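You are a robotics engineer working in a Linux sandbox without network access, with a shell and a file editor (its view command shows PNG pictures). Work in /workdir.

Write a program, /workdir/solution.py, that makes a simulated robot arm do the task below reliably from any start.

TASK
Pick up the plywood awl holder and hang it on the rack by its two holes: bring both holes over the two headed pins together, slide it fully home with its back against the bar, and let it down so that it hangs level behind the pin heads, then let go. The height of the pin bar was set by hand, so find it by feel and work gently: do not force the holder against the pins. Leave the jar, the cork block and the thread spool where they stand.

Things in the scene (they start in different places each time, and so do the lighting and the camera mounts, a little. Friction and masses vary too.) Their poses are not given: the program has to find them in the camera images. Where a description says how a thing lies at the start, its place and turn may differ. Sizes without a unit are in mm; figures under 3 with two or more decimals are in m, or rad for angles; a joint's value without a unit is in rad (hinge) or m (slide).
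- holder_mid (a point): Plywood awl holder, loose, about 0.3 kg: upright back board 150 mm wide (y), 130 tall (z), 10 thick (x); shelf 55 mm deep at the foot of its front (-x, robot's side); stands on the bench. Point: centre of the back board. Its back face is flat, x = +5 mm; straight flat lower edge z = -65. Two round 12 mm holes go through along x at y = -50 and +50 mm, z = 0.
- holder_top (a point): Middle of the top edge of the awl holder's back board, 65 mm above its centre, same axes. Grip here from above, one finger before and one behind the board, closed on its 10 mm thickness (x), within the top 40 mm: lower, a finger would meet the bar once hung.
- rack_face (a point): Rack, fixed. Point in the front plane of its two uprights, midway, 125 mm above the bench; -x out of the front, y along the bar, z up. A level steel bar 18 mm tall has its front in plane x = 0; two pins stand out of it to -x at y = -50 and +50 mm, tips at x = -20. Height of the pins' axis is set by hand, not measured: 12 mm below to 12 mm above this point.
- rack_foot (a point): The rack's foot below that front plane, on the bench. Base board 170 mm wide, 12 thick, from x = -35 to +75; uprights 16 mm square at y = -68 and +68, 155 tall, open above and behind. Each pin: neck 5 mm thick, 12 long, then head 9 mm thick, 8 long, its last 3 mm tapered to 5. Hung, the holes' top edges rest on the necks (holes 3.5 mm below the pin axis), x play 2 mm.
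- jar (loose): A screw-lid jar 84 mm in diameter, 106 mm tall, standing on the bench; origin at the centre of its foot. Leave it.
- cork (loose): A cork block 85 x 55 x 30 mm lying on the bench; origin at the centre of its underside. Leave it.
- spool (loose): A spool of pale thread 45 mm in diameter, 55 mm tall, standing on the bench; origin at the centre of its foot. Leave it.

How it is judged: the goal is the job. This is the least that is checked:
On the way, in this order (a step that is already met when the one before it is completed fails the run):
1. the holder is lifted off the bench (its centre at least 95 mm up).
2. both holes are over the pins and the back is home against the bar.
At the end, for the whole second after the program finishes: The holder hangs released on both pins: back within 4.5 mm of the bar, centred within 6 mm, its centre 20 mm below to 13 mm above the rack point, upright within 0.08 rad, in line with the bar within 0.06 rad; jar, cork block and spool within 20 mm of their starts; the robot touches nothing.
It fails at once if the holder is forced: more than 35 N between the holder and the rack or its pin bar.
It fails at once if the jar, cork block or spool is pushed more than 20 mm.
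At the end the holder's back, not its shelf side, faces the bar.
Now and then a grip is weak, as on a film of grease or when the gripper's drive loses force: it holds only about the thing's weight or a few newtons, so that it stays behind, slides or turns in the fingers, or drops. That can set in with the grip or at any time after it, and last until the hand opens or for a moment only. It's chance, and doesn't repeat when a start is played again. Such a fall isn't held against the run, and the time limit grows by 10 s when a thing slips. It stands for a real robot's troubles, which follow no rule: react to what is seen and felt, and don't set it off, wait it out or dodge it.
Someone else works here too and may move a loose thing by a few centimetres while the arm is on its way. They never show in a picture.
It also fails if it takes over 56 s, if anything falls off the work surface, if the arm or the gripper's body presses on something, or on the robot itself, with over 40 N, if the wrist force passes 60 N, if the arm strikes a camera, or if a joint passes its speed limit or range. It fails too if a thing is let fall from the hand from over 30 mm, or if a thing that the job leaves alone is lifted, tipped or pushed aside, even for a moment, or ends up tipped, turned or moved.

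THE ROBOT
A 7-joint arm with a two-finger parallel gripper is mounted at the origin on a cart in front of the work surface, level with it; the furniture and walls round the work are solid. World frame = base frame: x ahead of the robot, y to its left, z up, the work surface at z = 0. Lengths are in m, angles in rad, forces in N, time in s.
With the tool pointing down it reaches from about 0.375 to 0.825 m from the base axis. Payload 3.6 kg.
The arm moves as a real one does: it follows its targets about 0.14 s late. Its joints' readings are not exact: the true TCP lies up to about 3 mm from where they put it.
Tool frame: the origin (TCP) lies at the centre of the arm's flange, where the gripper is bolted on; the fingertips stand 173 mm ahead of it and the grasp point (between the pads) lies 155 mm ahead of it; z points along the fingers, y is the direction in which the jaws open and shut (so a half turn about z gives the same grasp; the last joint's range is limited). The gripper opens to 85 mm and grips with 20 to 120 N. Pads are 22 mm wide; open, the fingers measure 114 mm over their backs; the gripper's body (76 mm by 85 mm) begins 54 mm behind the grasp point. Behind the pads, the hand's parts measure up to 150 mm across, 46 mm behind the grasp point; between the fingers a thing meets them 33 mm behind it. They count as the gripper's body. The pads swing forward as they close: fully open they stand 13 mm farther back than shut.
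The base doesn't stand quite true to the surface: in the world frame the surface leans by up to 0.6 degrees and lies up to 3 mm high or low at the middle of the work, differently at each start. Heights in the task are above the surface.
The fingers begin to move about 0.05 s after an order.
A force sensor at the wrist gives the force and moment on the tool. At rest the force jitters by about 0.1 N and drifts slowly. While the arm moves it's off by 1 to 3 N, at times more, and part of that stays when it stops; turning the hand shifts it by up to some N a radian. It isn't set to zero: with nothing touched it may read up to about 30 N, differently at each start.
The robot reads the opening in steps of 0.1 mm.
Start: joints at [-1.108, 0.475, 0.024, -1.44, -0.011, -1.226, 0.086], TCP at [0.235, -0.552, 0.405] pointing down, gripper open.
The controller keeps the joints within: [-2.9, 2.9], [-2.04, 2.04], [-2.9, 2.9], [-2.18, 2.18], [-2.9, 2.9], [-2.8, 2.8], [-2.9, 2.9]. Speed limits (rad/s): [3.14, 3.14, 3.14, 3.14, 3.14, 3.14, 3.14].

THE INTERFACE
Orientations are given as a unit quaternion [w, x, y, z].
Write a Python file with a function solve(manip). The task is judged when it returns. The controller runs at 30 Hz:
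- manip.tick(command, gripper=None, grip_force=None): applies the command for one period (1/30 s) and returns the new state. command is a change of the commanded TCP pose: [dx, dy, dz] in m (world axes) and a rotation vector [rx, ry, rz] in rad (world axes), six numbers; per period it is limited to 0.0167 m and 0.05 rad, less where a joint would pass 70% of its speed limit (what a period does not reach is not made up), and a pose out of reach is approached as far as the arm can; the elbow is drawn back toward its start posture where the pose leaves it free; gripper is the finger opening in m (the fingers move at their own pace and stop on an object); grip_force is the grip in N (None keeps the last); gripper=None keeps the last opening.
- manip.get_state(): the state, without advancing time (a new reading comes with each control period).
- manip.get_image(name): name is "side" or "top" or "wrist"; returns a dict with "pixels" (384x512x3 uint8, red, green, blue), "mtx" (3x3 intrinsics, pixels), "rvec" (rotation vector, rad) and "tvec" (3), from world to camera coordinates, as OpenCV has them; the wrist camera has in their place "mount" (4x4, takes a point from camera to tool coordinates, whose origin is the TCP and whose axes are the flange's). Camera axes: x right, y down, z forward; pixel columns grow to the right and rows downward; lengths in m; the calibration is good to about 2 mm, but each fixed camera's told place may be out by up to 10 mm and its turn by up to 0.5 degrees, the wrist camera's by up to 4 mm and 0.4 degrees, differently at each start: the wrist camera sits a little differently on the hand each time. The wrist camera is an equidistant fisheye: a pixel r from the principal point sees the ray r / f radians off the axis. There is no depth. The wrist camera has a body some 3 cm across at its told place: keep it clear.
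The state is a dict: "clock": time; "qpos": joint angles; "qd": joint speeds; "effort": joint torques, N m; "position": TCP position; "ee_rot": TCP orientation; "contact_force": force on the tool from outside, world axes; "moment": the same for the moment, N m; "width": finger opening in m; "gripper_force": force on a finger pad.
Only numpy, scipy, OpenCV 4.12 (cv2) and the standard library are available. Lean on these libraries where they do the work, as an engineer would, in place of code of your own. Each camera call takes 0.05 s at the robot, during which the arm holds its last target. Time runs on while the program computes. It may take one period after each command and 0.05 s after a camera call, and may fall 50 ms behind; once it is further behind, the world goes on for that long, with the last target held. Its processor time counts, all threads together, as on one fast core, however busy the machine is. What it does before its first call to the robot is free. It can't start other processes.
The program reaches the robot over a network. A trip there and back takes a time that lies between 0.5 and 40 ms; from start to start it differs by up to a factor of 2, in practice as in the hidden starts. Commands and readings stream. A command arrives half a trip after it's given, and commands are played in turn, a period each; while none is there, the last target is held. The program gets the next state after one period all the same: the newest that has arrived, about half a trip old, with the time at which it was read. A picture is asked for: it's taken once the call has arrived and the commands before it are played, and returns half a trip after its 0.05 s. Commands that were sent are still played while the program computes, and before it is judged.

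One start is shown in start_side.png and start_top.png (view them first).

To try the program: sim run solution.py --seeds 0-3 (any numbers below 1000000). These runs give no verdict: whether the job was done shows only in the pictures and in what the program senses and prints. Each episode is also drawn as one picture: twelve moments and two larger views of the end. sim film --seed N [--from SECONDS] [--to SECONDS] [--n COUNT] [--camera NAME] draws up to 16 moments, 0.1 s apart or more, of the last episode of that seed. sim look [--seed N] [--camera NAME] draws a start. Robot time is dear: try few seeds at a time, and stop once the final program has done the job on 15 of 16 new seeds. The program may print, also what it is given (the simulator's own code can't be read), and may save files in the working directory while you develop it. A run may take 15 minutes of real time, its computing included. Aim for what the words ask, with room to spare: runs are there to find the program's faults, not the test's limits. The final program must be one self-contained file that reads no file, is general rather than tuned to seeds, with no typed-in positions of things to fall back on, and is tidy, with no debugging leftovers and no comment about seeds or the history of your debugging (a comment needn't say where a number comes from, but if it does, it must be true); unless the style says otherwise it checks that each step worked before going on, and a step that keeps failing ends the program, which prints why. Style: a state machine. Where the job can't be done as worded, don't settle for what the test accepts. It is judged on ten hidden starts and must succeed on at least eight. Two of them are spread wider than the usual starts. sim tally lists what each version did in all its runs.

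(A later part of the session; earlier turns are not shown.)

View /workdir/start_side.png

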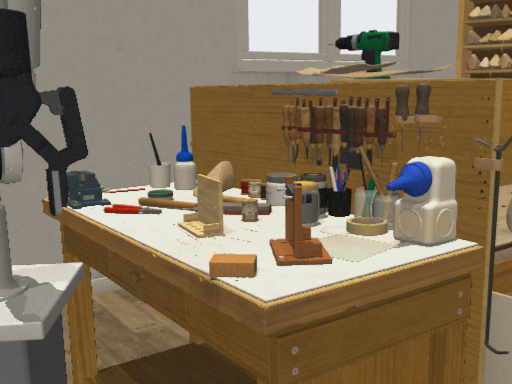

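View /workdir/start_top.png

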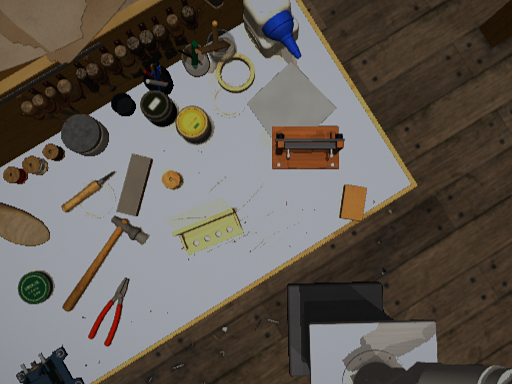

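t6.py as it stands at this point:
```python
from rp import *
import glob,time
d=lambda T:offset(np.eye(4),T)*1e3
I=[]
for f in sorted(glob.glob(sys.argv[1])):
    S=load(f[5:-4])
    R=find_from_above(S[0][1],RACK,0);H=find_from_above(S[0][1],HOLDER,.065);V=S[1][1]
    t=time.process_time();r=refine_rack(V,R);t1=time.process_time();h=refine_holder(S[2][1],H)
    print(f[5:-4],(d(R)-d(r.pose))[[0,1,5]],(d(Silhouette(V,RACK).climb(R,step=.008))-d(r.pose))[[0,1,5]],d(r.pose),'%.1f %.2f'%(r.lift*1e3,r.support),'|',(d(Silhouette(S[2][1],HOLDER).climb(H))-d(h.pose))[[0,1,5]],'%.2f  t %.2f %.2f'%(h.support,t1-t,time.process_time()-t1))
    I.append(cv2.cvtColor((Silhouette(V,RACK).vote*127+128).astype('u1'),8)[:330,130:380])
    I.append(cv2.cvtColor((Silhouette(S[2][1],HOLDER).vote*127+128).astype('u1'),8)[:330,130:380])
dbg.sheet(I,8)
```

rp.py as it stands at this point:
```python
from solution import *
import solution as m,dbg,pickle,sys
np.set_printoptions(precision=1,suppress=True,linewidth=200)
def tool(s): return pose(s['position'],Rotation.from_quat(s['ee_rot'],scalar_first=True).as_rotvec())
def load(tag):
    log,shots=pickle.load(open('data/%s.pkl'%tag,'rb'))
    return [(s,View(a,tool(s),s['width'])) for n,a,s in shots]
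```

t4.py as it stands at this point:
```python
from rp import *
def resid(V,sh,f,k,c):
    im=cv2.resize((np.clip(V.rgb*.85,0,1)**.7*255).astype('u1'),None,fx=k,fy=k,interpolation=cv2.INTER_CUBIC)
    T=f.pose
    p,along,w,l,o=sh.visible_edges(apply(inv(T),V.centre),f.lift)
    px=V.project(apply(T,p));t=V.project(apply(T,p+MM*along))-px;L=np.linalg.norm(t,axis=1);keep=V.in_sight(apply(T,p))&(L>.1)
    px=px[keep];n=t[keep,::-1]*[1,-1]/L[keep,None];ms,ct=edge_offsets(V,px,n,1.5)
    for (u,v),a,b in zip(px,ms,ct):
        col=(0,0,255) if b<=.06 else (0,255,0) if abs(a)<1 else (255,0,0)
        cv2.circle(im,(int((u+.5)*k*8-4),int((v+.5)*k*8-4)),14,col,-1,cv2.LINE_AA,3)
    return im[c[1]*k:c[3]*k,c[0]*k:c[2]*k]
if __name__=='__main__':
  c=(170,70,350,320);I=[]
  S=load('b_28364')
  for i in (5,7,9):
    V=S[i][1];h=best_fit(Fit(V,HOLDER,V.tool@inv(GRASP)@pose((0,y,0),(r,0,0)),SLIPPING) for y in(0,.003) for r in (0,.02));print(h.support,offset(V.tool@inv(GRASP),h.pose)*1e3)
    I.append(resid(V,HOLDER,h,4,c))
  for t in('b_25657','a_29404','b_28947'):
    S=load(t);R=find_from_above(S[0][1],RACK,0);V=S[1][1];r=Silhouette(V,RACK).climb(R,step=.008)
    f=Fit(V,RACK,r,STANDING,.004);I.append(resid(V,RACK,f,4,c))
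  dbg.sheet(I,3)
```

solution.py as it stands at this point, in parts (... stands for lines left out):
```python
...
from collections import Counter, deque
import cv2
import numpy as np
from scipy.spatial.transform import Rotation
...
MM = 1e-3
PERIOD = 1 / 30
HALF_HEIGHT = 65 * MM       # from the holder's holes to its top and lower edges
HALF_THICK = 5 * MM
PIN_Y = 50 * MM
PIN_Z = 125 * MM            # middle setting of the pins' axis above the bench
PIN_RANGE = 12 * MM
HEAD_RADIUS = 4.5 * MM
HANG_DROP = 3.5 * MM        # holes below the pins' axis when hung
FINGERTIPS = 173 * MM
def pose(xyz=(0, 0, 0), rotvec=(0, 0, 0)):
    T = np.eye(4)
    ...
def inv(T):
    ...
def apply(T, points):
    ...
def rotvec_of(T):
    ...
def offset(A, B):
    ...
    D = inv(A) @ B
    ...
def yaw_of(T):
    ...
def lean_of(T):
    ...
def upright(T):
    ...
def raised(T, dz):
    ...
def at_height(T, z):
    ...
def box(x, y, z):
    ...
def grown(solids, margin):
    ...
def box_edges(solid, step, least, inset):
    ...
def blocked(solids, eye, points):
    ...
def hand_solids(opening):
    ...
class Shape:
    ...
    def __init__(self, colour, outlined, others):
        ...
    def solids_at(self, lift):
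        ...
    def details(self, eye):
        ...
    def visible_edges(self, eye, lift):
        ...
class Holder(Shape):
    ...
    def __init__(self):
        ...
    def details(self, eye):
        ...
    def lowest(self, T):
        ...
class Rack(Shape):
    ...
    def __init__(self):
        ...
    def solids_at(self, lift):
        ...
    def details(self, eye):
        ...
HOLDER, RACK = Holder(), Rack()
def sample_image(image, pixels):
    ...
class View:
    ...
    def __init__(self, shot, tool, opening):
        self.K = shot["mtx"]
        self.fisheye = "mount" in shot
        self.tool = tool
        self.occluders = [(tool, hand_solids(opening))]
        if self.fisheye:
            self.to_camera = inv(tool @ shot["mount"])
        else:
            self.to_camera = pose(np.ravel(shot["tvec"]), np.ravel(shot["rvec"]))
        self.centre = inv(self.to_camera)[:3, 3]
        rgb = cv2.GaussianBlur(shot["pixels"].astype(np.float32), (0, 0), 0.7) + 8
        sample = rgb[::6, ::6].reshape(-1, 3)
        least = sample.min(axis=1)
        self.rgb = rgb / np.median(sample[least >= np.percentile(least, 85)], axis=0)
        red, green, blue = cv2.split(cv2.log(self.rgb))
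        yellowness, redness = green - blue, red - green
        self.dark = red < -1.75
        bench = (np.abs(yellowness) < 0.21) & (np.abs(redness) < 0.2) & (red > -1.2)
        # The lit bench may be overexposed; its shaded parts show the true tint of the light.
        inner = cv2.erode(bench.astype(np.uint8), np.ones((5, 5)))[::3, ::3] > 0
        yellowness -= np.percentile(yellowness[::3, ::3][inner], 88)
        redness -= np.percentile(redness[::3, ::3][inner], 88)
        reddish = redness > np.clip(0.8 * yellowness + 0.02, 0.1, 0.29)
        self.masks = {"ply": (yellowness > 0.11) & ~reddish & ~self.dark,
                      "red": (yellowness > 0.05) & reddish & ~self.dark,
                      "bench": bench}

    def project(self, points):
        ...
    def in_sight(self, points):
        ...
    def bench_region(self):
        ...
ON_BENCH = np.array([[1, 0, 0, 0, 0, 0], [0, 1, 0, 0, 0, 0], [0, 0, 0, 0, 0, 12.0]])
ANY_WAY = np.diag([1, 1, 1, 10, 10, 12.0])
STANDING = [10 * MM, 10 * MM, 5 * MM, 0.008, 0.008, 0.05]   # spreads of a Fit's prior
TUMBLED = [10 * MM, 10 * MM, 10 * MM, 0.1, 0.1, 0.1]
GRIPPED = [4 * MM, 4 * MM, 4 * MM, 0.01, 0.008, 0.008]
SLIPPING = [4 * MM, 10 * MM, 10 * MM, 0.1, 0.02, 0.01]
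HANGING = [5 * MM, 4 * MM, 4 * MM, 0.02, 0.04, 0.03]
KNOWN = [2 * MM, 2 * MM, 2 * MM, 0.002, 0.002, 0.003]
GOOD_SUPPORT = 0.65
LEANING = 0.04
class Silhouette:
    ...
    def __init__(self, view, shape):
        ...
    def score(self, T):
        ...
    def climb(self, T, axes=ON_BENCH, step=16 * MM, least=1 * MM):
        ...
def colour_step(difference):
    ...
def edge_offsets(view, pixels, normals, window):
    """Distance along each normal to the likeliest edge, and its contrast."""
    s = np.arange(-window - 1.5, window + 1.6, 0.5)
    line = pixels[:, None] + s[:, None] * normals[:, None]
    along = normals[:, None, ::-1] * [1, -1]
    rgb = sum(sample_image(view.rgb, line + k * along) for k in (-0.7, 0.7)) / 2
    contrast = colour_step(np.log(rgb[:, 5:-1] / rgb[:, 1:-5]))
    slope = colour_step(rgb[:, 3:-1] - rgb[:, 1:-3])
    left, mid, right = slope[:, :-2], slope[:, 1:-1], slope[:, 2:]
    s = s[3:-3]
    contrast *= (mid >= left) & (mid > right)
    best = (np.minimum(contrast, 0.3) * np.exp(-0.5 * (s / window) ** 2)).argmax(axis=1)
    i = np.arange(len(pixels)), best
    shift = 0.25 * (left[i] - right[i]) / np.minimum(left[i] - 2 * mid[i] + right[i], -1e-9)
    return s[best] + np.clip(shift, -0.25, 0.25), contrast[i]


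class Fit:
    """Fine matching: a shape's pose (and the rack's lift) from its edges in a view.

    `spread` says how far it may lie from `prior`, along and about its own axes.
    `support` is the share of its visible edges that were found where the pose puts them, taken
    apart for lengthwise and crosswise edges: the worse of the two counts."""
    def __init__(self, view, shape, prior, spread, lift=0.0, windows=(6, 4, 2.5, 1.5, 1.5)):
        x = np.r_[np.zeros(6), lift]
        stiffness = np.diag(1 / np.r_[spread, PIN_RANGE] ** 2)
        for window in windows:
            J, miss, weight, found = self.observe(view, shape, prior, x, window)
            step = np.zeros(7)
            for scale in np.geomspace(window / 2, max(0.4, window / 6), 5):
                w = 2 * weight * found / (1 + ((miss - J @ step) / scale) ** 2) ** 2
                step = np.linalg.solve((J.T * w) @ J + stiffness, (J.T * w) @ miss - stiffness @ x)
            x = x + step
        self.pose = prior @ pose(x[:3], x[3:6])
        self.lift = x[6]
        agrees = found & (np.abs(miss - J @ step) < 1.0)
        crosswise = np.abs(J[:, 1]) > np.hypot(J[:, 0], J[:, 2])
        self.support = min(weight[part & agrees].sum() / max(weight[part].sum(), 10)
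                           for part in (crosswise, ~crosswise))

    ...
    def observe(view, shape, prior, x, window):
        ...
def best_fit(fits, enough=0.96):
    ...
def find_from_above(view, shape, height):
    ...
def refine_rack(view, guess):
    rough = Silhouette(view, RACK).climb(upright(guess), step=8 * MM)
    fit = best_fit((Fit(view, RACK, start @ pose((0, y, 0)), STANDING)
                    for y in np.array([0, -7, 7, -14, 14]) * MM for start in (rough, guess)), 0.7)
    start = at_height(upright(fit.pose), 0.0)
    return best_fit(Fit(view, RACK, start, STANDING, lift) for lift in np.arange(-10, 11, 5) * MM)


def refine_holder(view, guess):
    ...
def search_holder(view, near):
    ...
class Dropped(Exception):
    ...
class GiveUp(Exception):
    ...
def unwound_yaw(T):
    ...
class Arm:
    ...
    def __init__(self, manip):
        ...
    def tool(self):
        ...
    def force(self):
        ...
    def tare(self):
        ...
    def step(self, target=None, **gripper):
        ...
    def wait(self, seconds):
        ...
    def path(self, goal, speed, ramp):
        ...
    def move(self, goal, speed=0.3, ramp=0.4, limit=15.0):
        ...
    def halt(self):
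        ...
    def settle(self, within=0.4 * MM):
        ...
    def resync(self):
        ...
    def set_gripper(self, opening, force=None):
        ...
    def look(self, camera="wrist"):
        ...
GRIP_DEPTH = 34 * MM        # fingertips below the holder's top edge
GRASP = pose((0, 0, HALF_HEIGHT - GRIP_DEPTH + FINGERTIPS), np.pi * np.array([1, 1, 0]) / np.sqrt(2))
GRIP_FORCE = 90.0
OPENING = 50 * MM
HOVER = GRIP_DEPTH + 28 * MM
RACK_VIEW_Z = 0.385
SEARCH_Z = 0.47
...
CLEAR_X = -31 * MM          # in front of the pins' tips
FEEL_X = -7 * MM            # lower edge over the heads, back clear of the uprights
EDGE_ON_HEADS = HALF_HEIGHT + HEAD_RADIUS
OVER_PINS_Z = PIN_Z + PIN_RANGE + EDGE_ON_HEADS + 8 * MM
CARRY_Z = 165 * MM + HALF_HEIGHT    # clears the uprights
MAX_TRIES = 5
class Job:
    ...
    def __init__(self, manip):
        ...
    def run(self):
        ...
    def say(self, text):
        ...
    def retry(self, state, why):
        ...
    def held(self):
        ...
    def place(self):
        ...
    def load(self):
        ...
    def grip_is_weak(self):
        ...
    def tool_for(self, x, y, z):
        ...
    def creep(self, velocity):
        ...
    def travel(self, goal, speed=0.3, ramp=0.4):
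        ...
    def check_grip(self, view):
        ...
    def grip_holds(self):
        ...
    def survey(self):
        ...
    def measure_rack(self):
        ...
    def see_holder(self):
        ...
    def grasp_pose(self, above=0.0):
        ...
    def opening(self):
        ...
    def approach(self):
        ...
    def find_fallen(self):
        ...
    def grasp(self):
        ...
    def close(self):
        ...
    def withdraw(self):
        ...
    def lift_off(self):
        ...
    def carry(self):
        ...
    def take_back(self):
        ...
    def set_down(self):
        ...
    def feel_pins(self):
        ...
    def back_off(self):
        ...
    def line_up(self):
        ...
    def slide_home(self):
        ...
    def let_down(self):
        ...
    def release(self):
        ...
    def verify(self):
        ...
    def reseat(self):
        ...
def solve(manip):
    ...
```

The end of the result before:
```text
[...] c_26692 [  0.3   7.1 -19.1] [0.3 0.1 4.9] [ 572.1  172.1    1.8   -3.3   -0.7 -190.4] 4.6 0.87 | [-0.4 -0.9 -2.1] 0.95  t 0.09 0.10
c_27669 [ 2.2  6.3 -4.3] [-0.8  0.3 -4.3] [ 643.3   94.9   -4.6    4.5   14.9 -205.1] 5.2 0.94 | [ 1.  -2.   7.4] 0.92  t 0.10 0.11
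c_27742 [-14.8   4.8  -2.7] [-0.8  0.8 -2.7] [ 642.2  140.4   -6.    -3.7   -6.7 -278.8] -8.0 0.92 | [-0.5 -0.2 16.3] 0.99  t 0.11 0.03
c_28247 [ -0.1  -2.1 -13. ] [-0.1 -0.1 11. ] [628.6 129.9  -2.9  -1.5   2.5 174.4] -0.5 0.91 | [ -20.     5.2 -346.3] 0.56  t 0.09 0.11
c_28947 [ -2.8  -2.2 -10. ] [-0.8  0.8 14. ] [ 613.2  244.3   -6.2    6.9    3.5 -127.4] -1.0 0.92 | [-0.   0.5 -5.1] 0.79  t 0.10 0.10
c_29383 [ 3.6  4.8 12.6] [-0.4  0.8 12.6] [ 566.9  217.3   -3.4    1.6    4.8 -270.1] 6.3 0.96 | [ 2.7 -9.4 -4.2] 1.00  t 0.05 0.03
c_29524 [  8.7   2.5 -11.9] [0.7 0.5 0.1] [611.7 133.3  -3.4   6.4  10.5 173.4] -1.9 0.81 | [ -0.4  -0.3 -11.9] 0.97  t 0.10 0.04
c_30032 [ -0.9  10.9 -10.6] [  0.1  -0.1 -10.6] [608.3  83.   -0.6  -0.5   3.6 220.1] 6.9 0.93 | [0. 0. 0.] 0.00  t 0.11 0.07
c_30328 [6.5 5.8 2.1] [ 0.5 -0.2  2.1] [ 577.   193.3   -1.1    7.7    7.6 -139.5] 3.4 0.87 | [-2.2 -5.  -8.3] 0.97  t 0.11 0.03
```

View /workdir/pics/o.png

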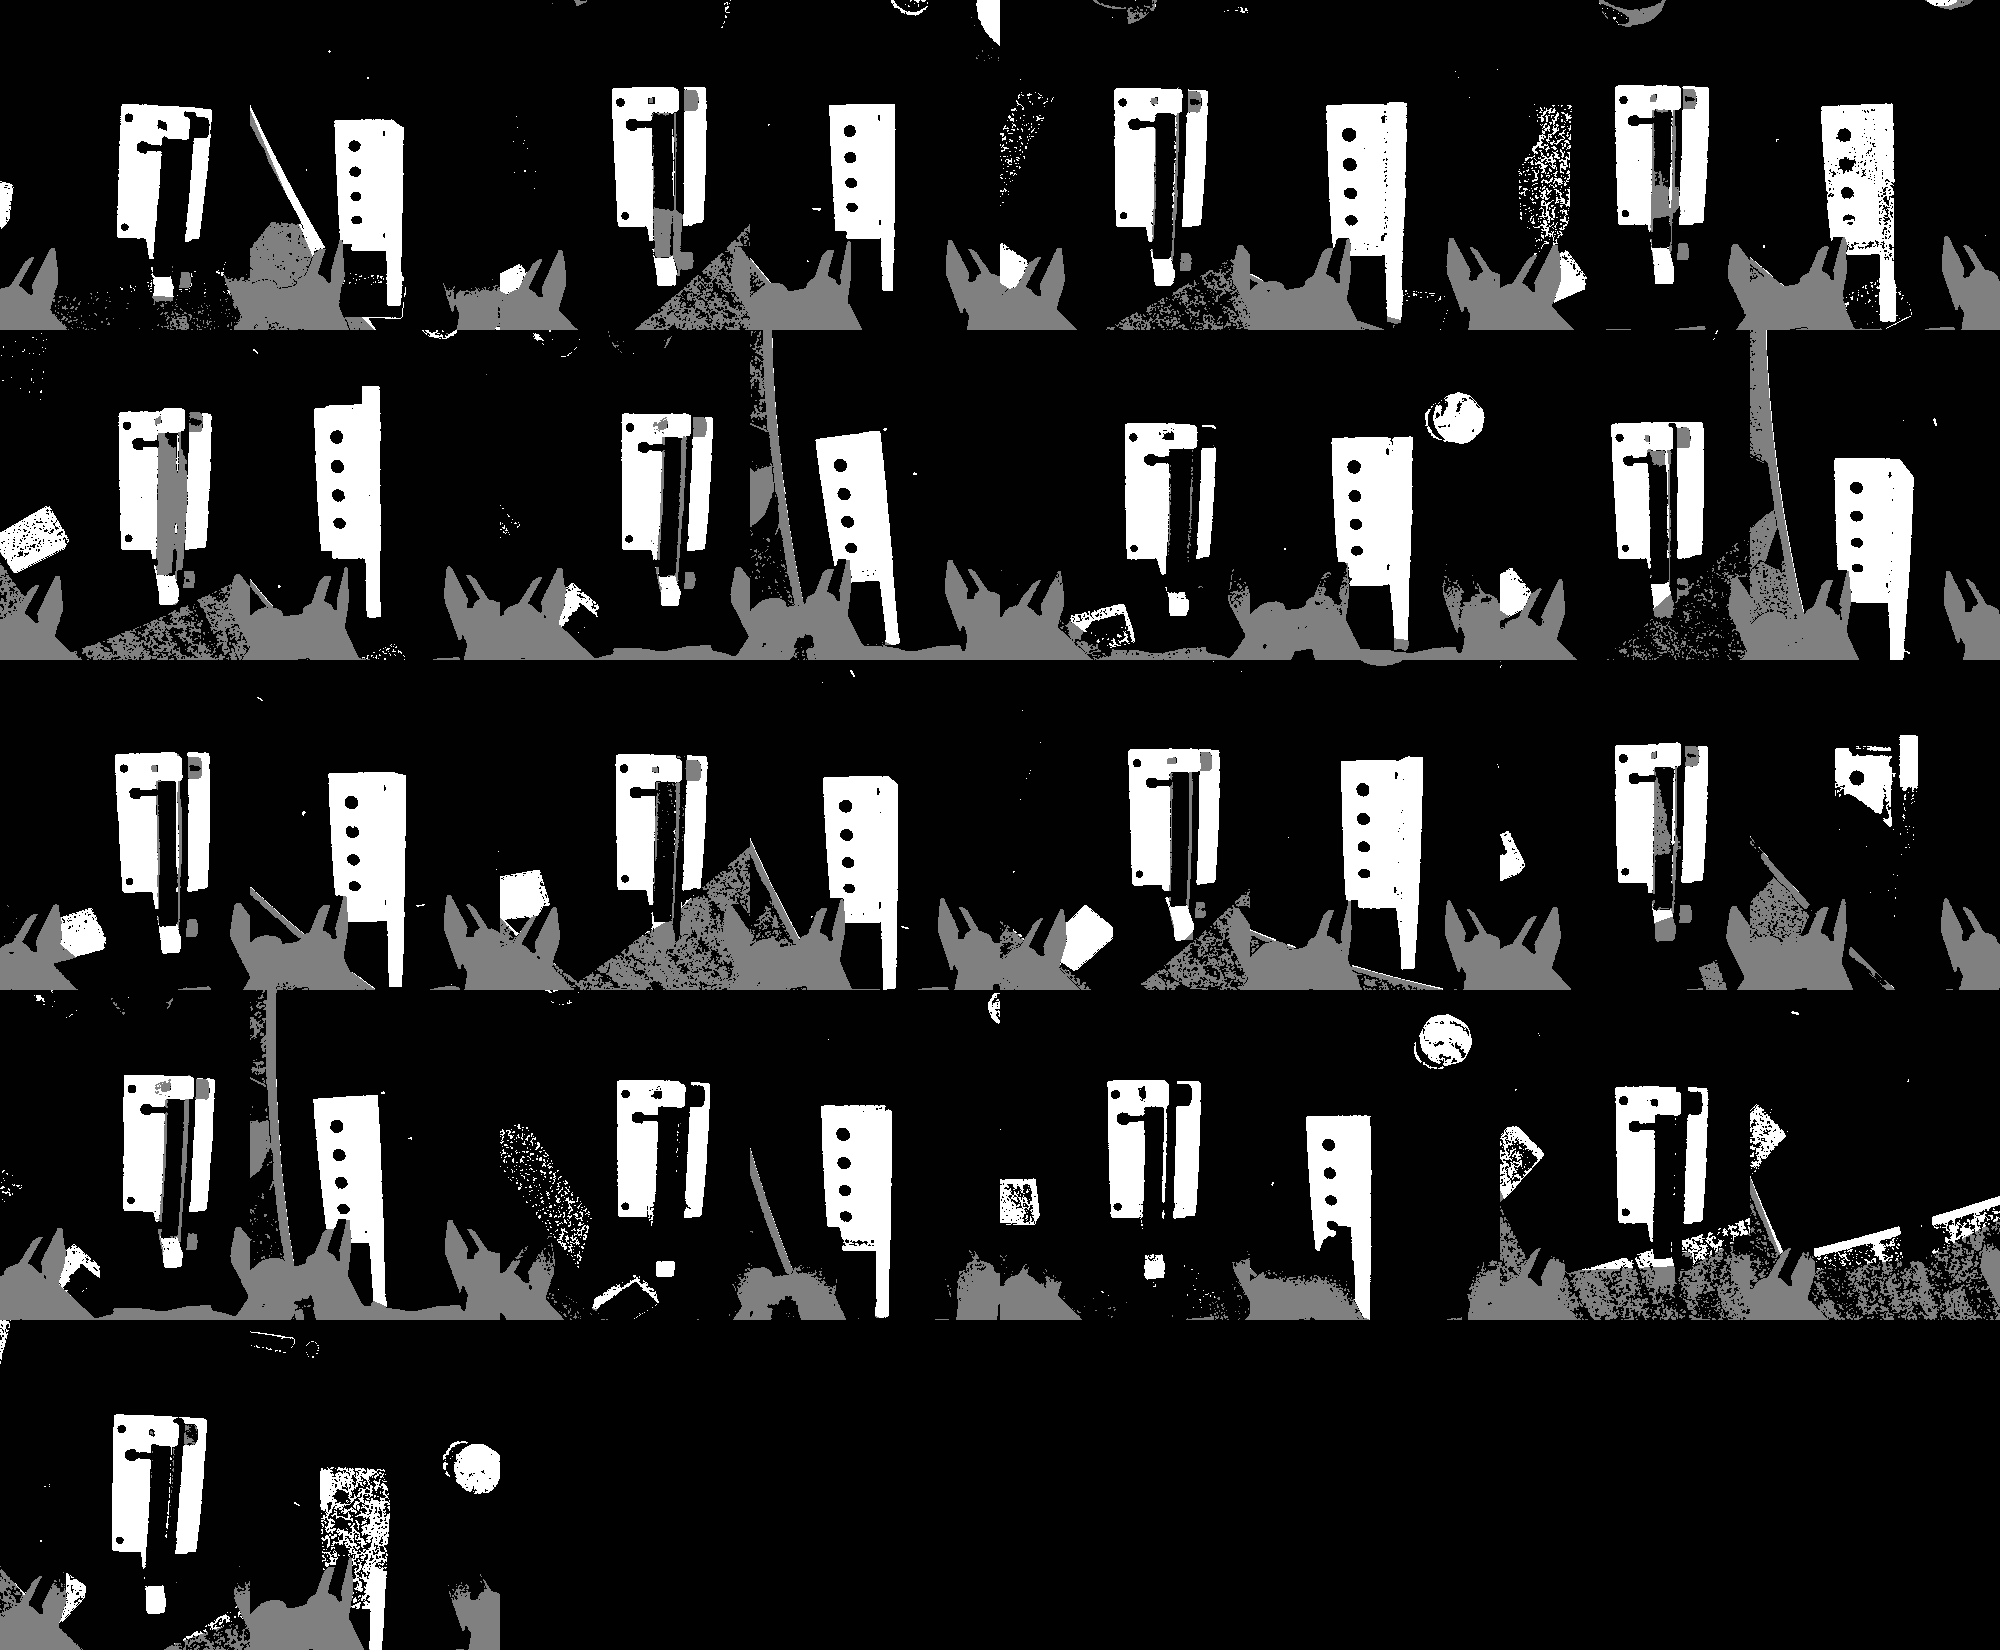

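```bash
cd /workdir; python3 - <<'E'
s=open('solution.py').read()
def rep(a,b):
    global s
    assert s.count(a)==1,a
    s=s.replace(a,b)
rep('''        reddish = redness > np.clip(0.8 * yellowness + 0.02, 0.1, 0.29)
''','''        reddish = redness > np.clip(0.8 * yellowness + 0.02, 0.1, 0.29)
''')
rep('(yellowness > 0.11) & ~reddish &','(yellowness > 0.10) & (redness < np.clip(yellowness + 0.1, 0, 0.3)) &')
rep('''    return best_fit(Fit(view, RACK, start, STANDING, lift) for lift in np.arange(-10, 11, 5) * MM)''',
'''    return max((Fit(view, RACK, start, STANDING, lift) for lift in np.arange(-12, 13, 4) * MM),
               key=lambda fit: fit.matched)''')
rep('''        crosswise = np.abs''','''        self.matched = weight[agrees].sum()
        crosswise = np.abs''')
rep('''the worse of the two counts."""''','''the worse of the two counts.  `matched` is their
    total weight."""''')
open('solution.py','w').write(s)
E
python3 t6.py 'data/[abc]_*.pkl'; python3 - <<'E'
from rp import *
for t in('c_28247','c_30328','c_29524'):
    V=load(t)[2][1];r,g,b=cv2.split(np.log(V.rgb))
    X=np.stack([(g-b),(r-g),g*.4],-1)[60:240,150:350].reshape(-1,3).astype('f4')
    _,l,c=cv2.kmeans(X,5,None,(3,20,1e-3),3,cv2.KMEANS_PP_CENTERS);c[:,2]/=.4
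    inner=cv2.erode(V.masks['bench'].astype('u1'),np.ones((5,5)))>0
    print(t,[tuple(np.round(k.astype(float),2).tolist()) for k in c[np.argsort(c[:,0])]],np.percentile((g-b)[inner],88),np.percentile((r-g)[inner],88))
E
```

View /workdir/pics/o.png

```text
a_29046 [-5.3 16.   5.9] [0.7 0.  5.9] [635.8 132.8  -3.    0.5  13.5 275.6] 8.5 0.88 | [ 0.9 -1.2  2.1] 0.97  t 0.15 0.03
a_29404 [  6.2   2.7 -21.8] [ 0.2 -0.3 14.2] [ 674.2  171.5    0.2    5.1   10.  -283.6] 3.1 0.90 | [ 0.2 -0.6  5.9] 1.00  t 0.14 0.03
b_25657 [-0.  -3.3 -2.3] [-0.   0.7 -2.3] [665.  185.3   0.7  -1.2  12.6 -69.7] 5.1 0.86 | [-0.3 -1.2 -0. ] 0.97  t 0.15 0.03
b_26209 [ 4.1  1.  -4. ] [ 0.1  1.  -4. ] [ 601.4  238.2   -0.6    3.6   -1.5 -157.4] -11.0 0.94 | [-1.4 -2.9 -9.4] 0.99  t 0.14 0.02
b_28364 [ 1.3 -7.6 -6.3] [ 0.3 -0.6  5.7] [603.7 147.6  -3.    1.7  -0.7  54.3] 0.3 0.96 | [-0.5 -0.  -6.1] 0.99  t 0.15 0.03
b_28947 [ -2.7  -2.2 -10.2] [ 0.3 -0.2 13.8] [ 613.2  244.3   -6.4    7.     3.5 -127.2] -1.1 0.92 | [-0.  -0.7 -7.2] 1.00  t 0.13 0.03
b_29153 [ -9.7   4.2 -14.5] [-0.7  2.2 21.5] [ 552.1  225.    -3.    -2.6   10.5 -243. ] 8.2 0.94 | [ 0.4 -1.4  5.3] 0.97  t 0.16 0.03
b_29818 [ 7.8  4.6 10.3] [ -0.2   0.6 -13.7] [ 682.7  139.6   -5.     7.1   -0.8 -243.7] -6.0 0.83 | [-2.2  4.2  7.5] 1.00  t 0.16 0.04
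c_26692 [  0.3   7.1 -19.1] [0.3 0.1 4.9] [ 572.1  172.1    1.8   -3.3   -0.6 -190.4] 4.6 0.87 | [-0.4 -0.9 -2.1] 0.95  t 0.16 0.12
c_27669 [ 2.2  6.3 -4.2] [-0.8  0.3 -4.2] [ 643.3   94.9   -4.6    4.6   14.8 -205.2] 5.2 0.94 | [ 1.  -2.   7.4] 0.92  t 0.15 0.12
c_27742 [-14.8   4.8  -2. ] [-0.8  0.8 -2. ] [ 642.2  140.4   -5.9   -3.6   -6.4 -279.4] -8.1 0.92 | [-0.5 -0.2 16.3] 0.99  t 0.16 0.03
c_28247 [ -0.1  -2.1 -12.9] [-0.1 -0.1 11.1] [628.6 129.9  -2.9  -1.6   2.5 174.3] -0.5 0.91 | [0.4 0.4 1.1] 0.98  t 0.17 0.03
c_28947 [ -2.8  -2.2 -10.3] [-0.8  0.8 13.7] [ 613.3  244.3   -6.3    6.9    3.1 -127.2] -1.0 0.92 | [-0.   0.5 -5.1] 0.79  t 0.15 0.12
c_29383 [ 3.6  4.9 12.7] [-0.4  0.9 12.7] [ 566.9  217.3   -3.4    1.4    4.8 -270.1] 6.3 0.96 | [ 2.7 -9.4 -4.2] 1.00  t 0.14 0.04
c_29524 [  8.7   2.6 -11.9] [0.7 0.6 0.1] [611.7 133.3  -3.4   6.4  10.5 173.3] -1.8 0.81 | [ -0.4  -0.3 -11.9] 0.97  t 0.13 0.03
c_30032 [ -0.9  10.9 -10.6] [  0.1  -0.1 -10.6] [608.3  83.   -0.6  -0.6   3.6 220. ] 6.9 0.93 | [0. 0. 0.] 0.00  t 0.16 0.07
c_30328 [6.5 5.8 2.2] [ 0.5 -0.2  2.2] [ 576.9  193.3   -1.1    7.8    7.7 -139.7] 3.4 0.87 | [-0.2 -1.   3.7] 0.97  t 0.14 0.03
c_28247 [(0.06, 0.01, -0.01), (0.15, 0.18, -0.43), (0.27, 0.26, -1.55), (0.4, 0.32, -0.77), (0.42, 0.23, -0.25)] 0.11724045 0.03144692
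c_30328 [(0.01, 0.0, -0.04), (0.02, 0.01, -0.57), (0.03, 0.03, -0.91), (0.22, 0.19, -1.03), (0.34, 0.23, -0.43)] 0.02710181 0.016558768
c_29524 [(0.04, 0.01, -0.0), (0.09, 0.1, -0.42), (0.21, 0.15, -0.89), (0.36, 0.23, -0.56), (0.37, 0.07, -0.09)] 0.073679805 0.09819291
```

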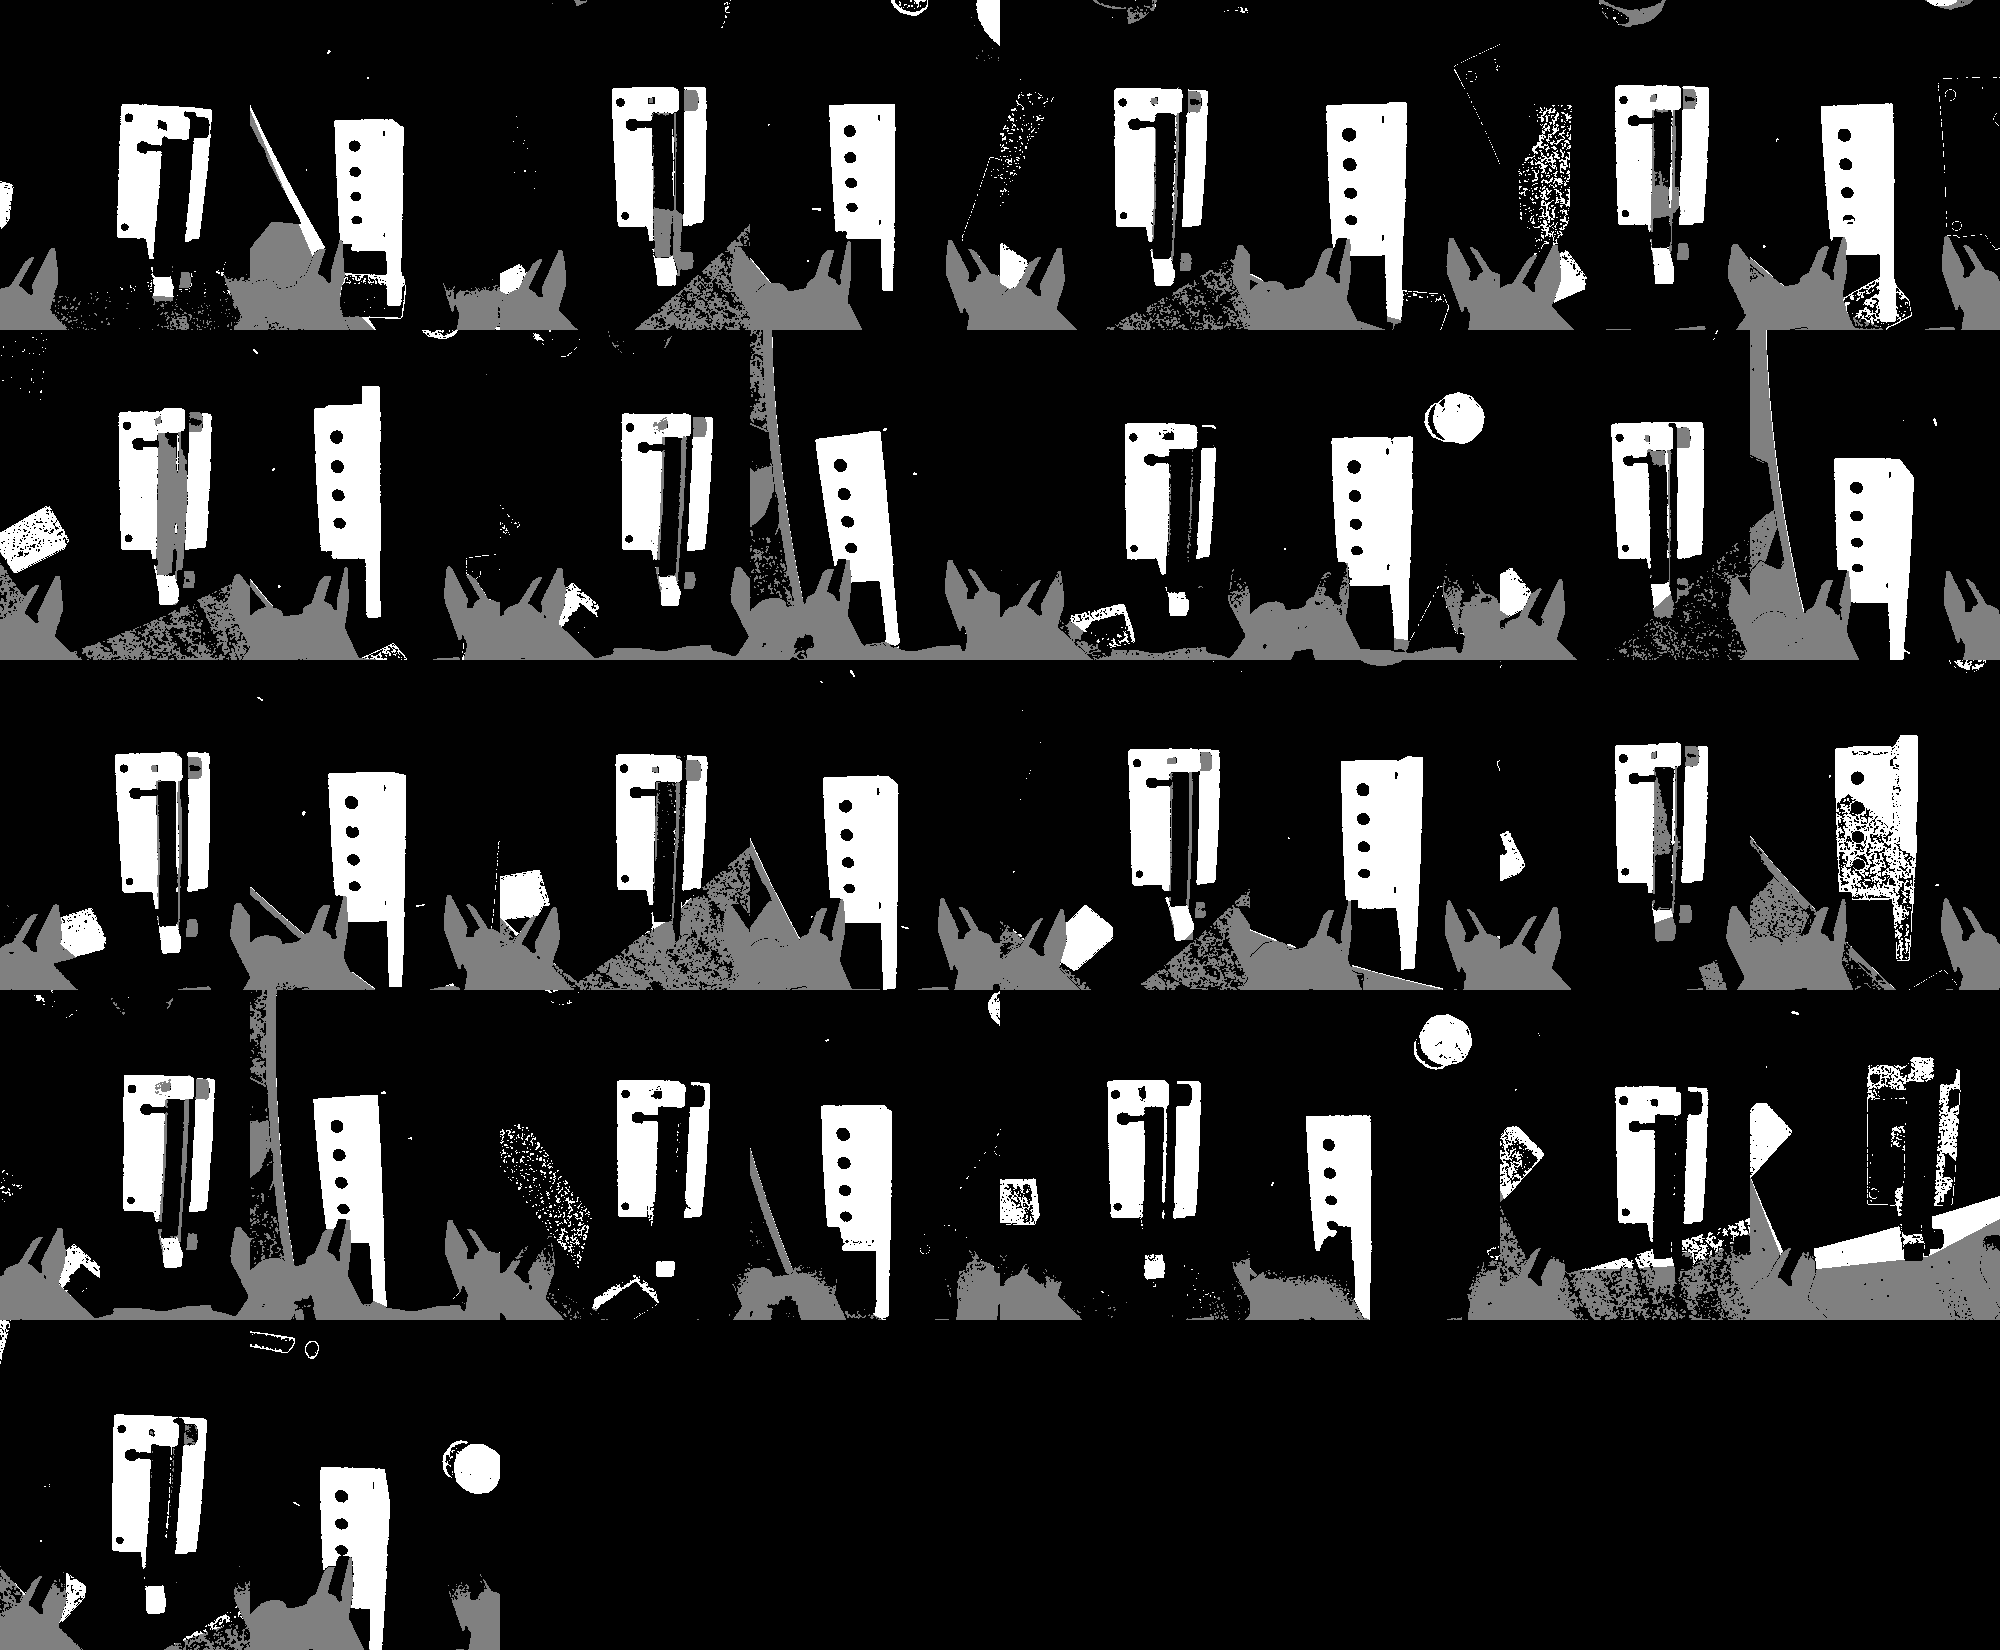

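```bash
cd /workdir; python3 - <<'E'
s=open('solution.py').read()
a=s.index('        yellowness -= np.perc');b=s.index('        reddish =')
s=s[:a]+'''        tint = np.percentile(yellowness[::3, ::3][inner], 88)
        yellowness, redness = yellowness - tint, redness - 0.85 * tint
'''+s[b:]
open('solution.py','w').write(s)
E
python3 t6.py 'data/[abc]_*.pkl' | cut -c1-9,60-; cp pics/o.png pics/o2.png; python3 - <<'E'
from rp import *
from t4 import resid
S=load('c_29524');V=S[1][1];R=find_from_above(S[0][1],RACK,0);r=refine_rack(V,R);st=at_height(upright(r.pose),0)
I=[]
for l in np.arange(-12,13,4):
    f=Fit(V,RACK,st,STANDING,l*MM);print(l,f.lift*1e3,f.support,f.matched,offset(st,f.pose)*1e3)
    if l in(0,8,12):I.append(resid(V,RACK,f,4,(190,70,340,320)))
dbg.sheet(I,3)
E
```

View /workdir/pics/o.png

```text
a_29046 [ 0.5  13.5 275.6] 8.5 0.88 | [ 0.9 -1.2  2.1] 0.97  t 0.16 0.03
a_29404 [    0.2    5.1   10.  -283.6] 3.1 0.90 | [ 0.2 -0.6  5.9] 1.00  t 0.15 0.03
b_25657 [7  -1.2  12.6 -69.7] 5.1 0.86 | [-0.3 -1.2 -0. ] 0.97  t 0.14 0.02
b_26209 [-0.6    3.6   -1.5 -157.4] -11.0 0.94 | [-1.4 -2.9 -9.4] 0.99  t 0.15 0.03
b_28364 [    1.7  -0.7  54.3] 0.3 0.96 | [-0.5 -0.  -6.1] 0.99  t 0.15 0.03
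b_28947 [   -6.4    7.     3.5 -127.2] -1.1 0.92 | [-0.  -0.7 -7.2] 1.00  t 0.16 0.03
b_29153 [   -3.    -2.6   10.5 -242.9] 8.2 0.94 | [ 0.4 -1.4  5.3] 0.97  t 0.16 0.03
b_29818 [9.6   -5.     7.1   -0.8 -243.7] -6.0 0.83 | [-2.2  4.2  7.5] 1.00  t 0.15 0.04
c_26692 [ 1.8   -3.3   -0.6 -190.4] 4.6 0.87 | [-0.4 -0.9 -2.1] 0.95  t 0.16 0.13
c_27669 [-4.6    4.6   14.8 -205.2] 5.2 0.94 | [ 1.  -2.   7.4] 0.92  t 0.16 0.12
c_27742 [   -5.9   -3.7   -6.5 -279.3] -8.1 0.92 | [-0.5 -0.2 16.3] 0.99  t 0.15 0.03
c_28247 [9  -1.6   2.5 174.3] -0.5 0.91 | [0.4 0.4 1.1] 0.98  t 0.13 0.03
c_28947 [   -6.3    6.9    3.1 -127.2] -1.0 0.92 | [-0.   0.5 -5.1] 0.79  t 0.13 0.11
c_29383 [-3.4    1.4    4.8 -270.1] 6.3 0.96 | [ 2.7 -9.4 -4.2] 1.00  t 0.16 0.04
c_29524 [-3.4   6.4  10.5 173.3] -1.7 0.81 | [ -0.4  -0.3 -11.9] 0.97  t 0.15 0.04
c_30032 [6  -0.6   3.6 220. ] 6.9 0.93 | [0. 0. 0.] 0.00  t 0.17 0.08
c_30328 [1    7.8    7.7 -139.7] 3.4 0.87 | [-0.2 -1.   3.7] 0.97  t 0.16 0.03
-12 -1.8612984193181419 0.8019411987265016 185.23944696491398 [ 0.  -0.  -3.4  7.3  9.7 -0.1]
-8 -1.7480690733693978 0.780560111896772 183.24350037214177 [ 0.  -0.  -3.4  7.3  9.8 -0.1]
-4 -1.6316955526870938 0.7900920758437193 182.8707231936653 [ 0.   0.  -3.4  7.2  9.9 -0.1]
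0 9.297153179433293 0.8048273186381677 181.29055662569954 [-0.1  0.2 -2.5  2.7  9.4 -1.9]
4 9.29668082158341 0.8048266020879091 180.61693085829327 [-0.1  0.2 -2.5  2.8  9.4 -1.9]
8 9.312272729264375 0.8048279907027611 181.29388337677773 [-0.1  0.2 -2.6  2.8  9.4 -1.9]
12 9.287252723655488 0.804826290688909 181.28662296449642 [-0.1  0.2 -2.5  2.8  9.4 -1.8]
```

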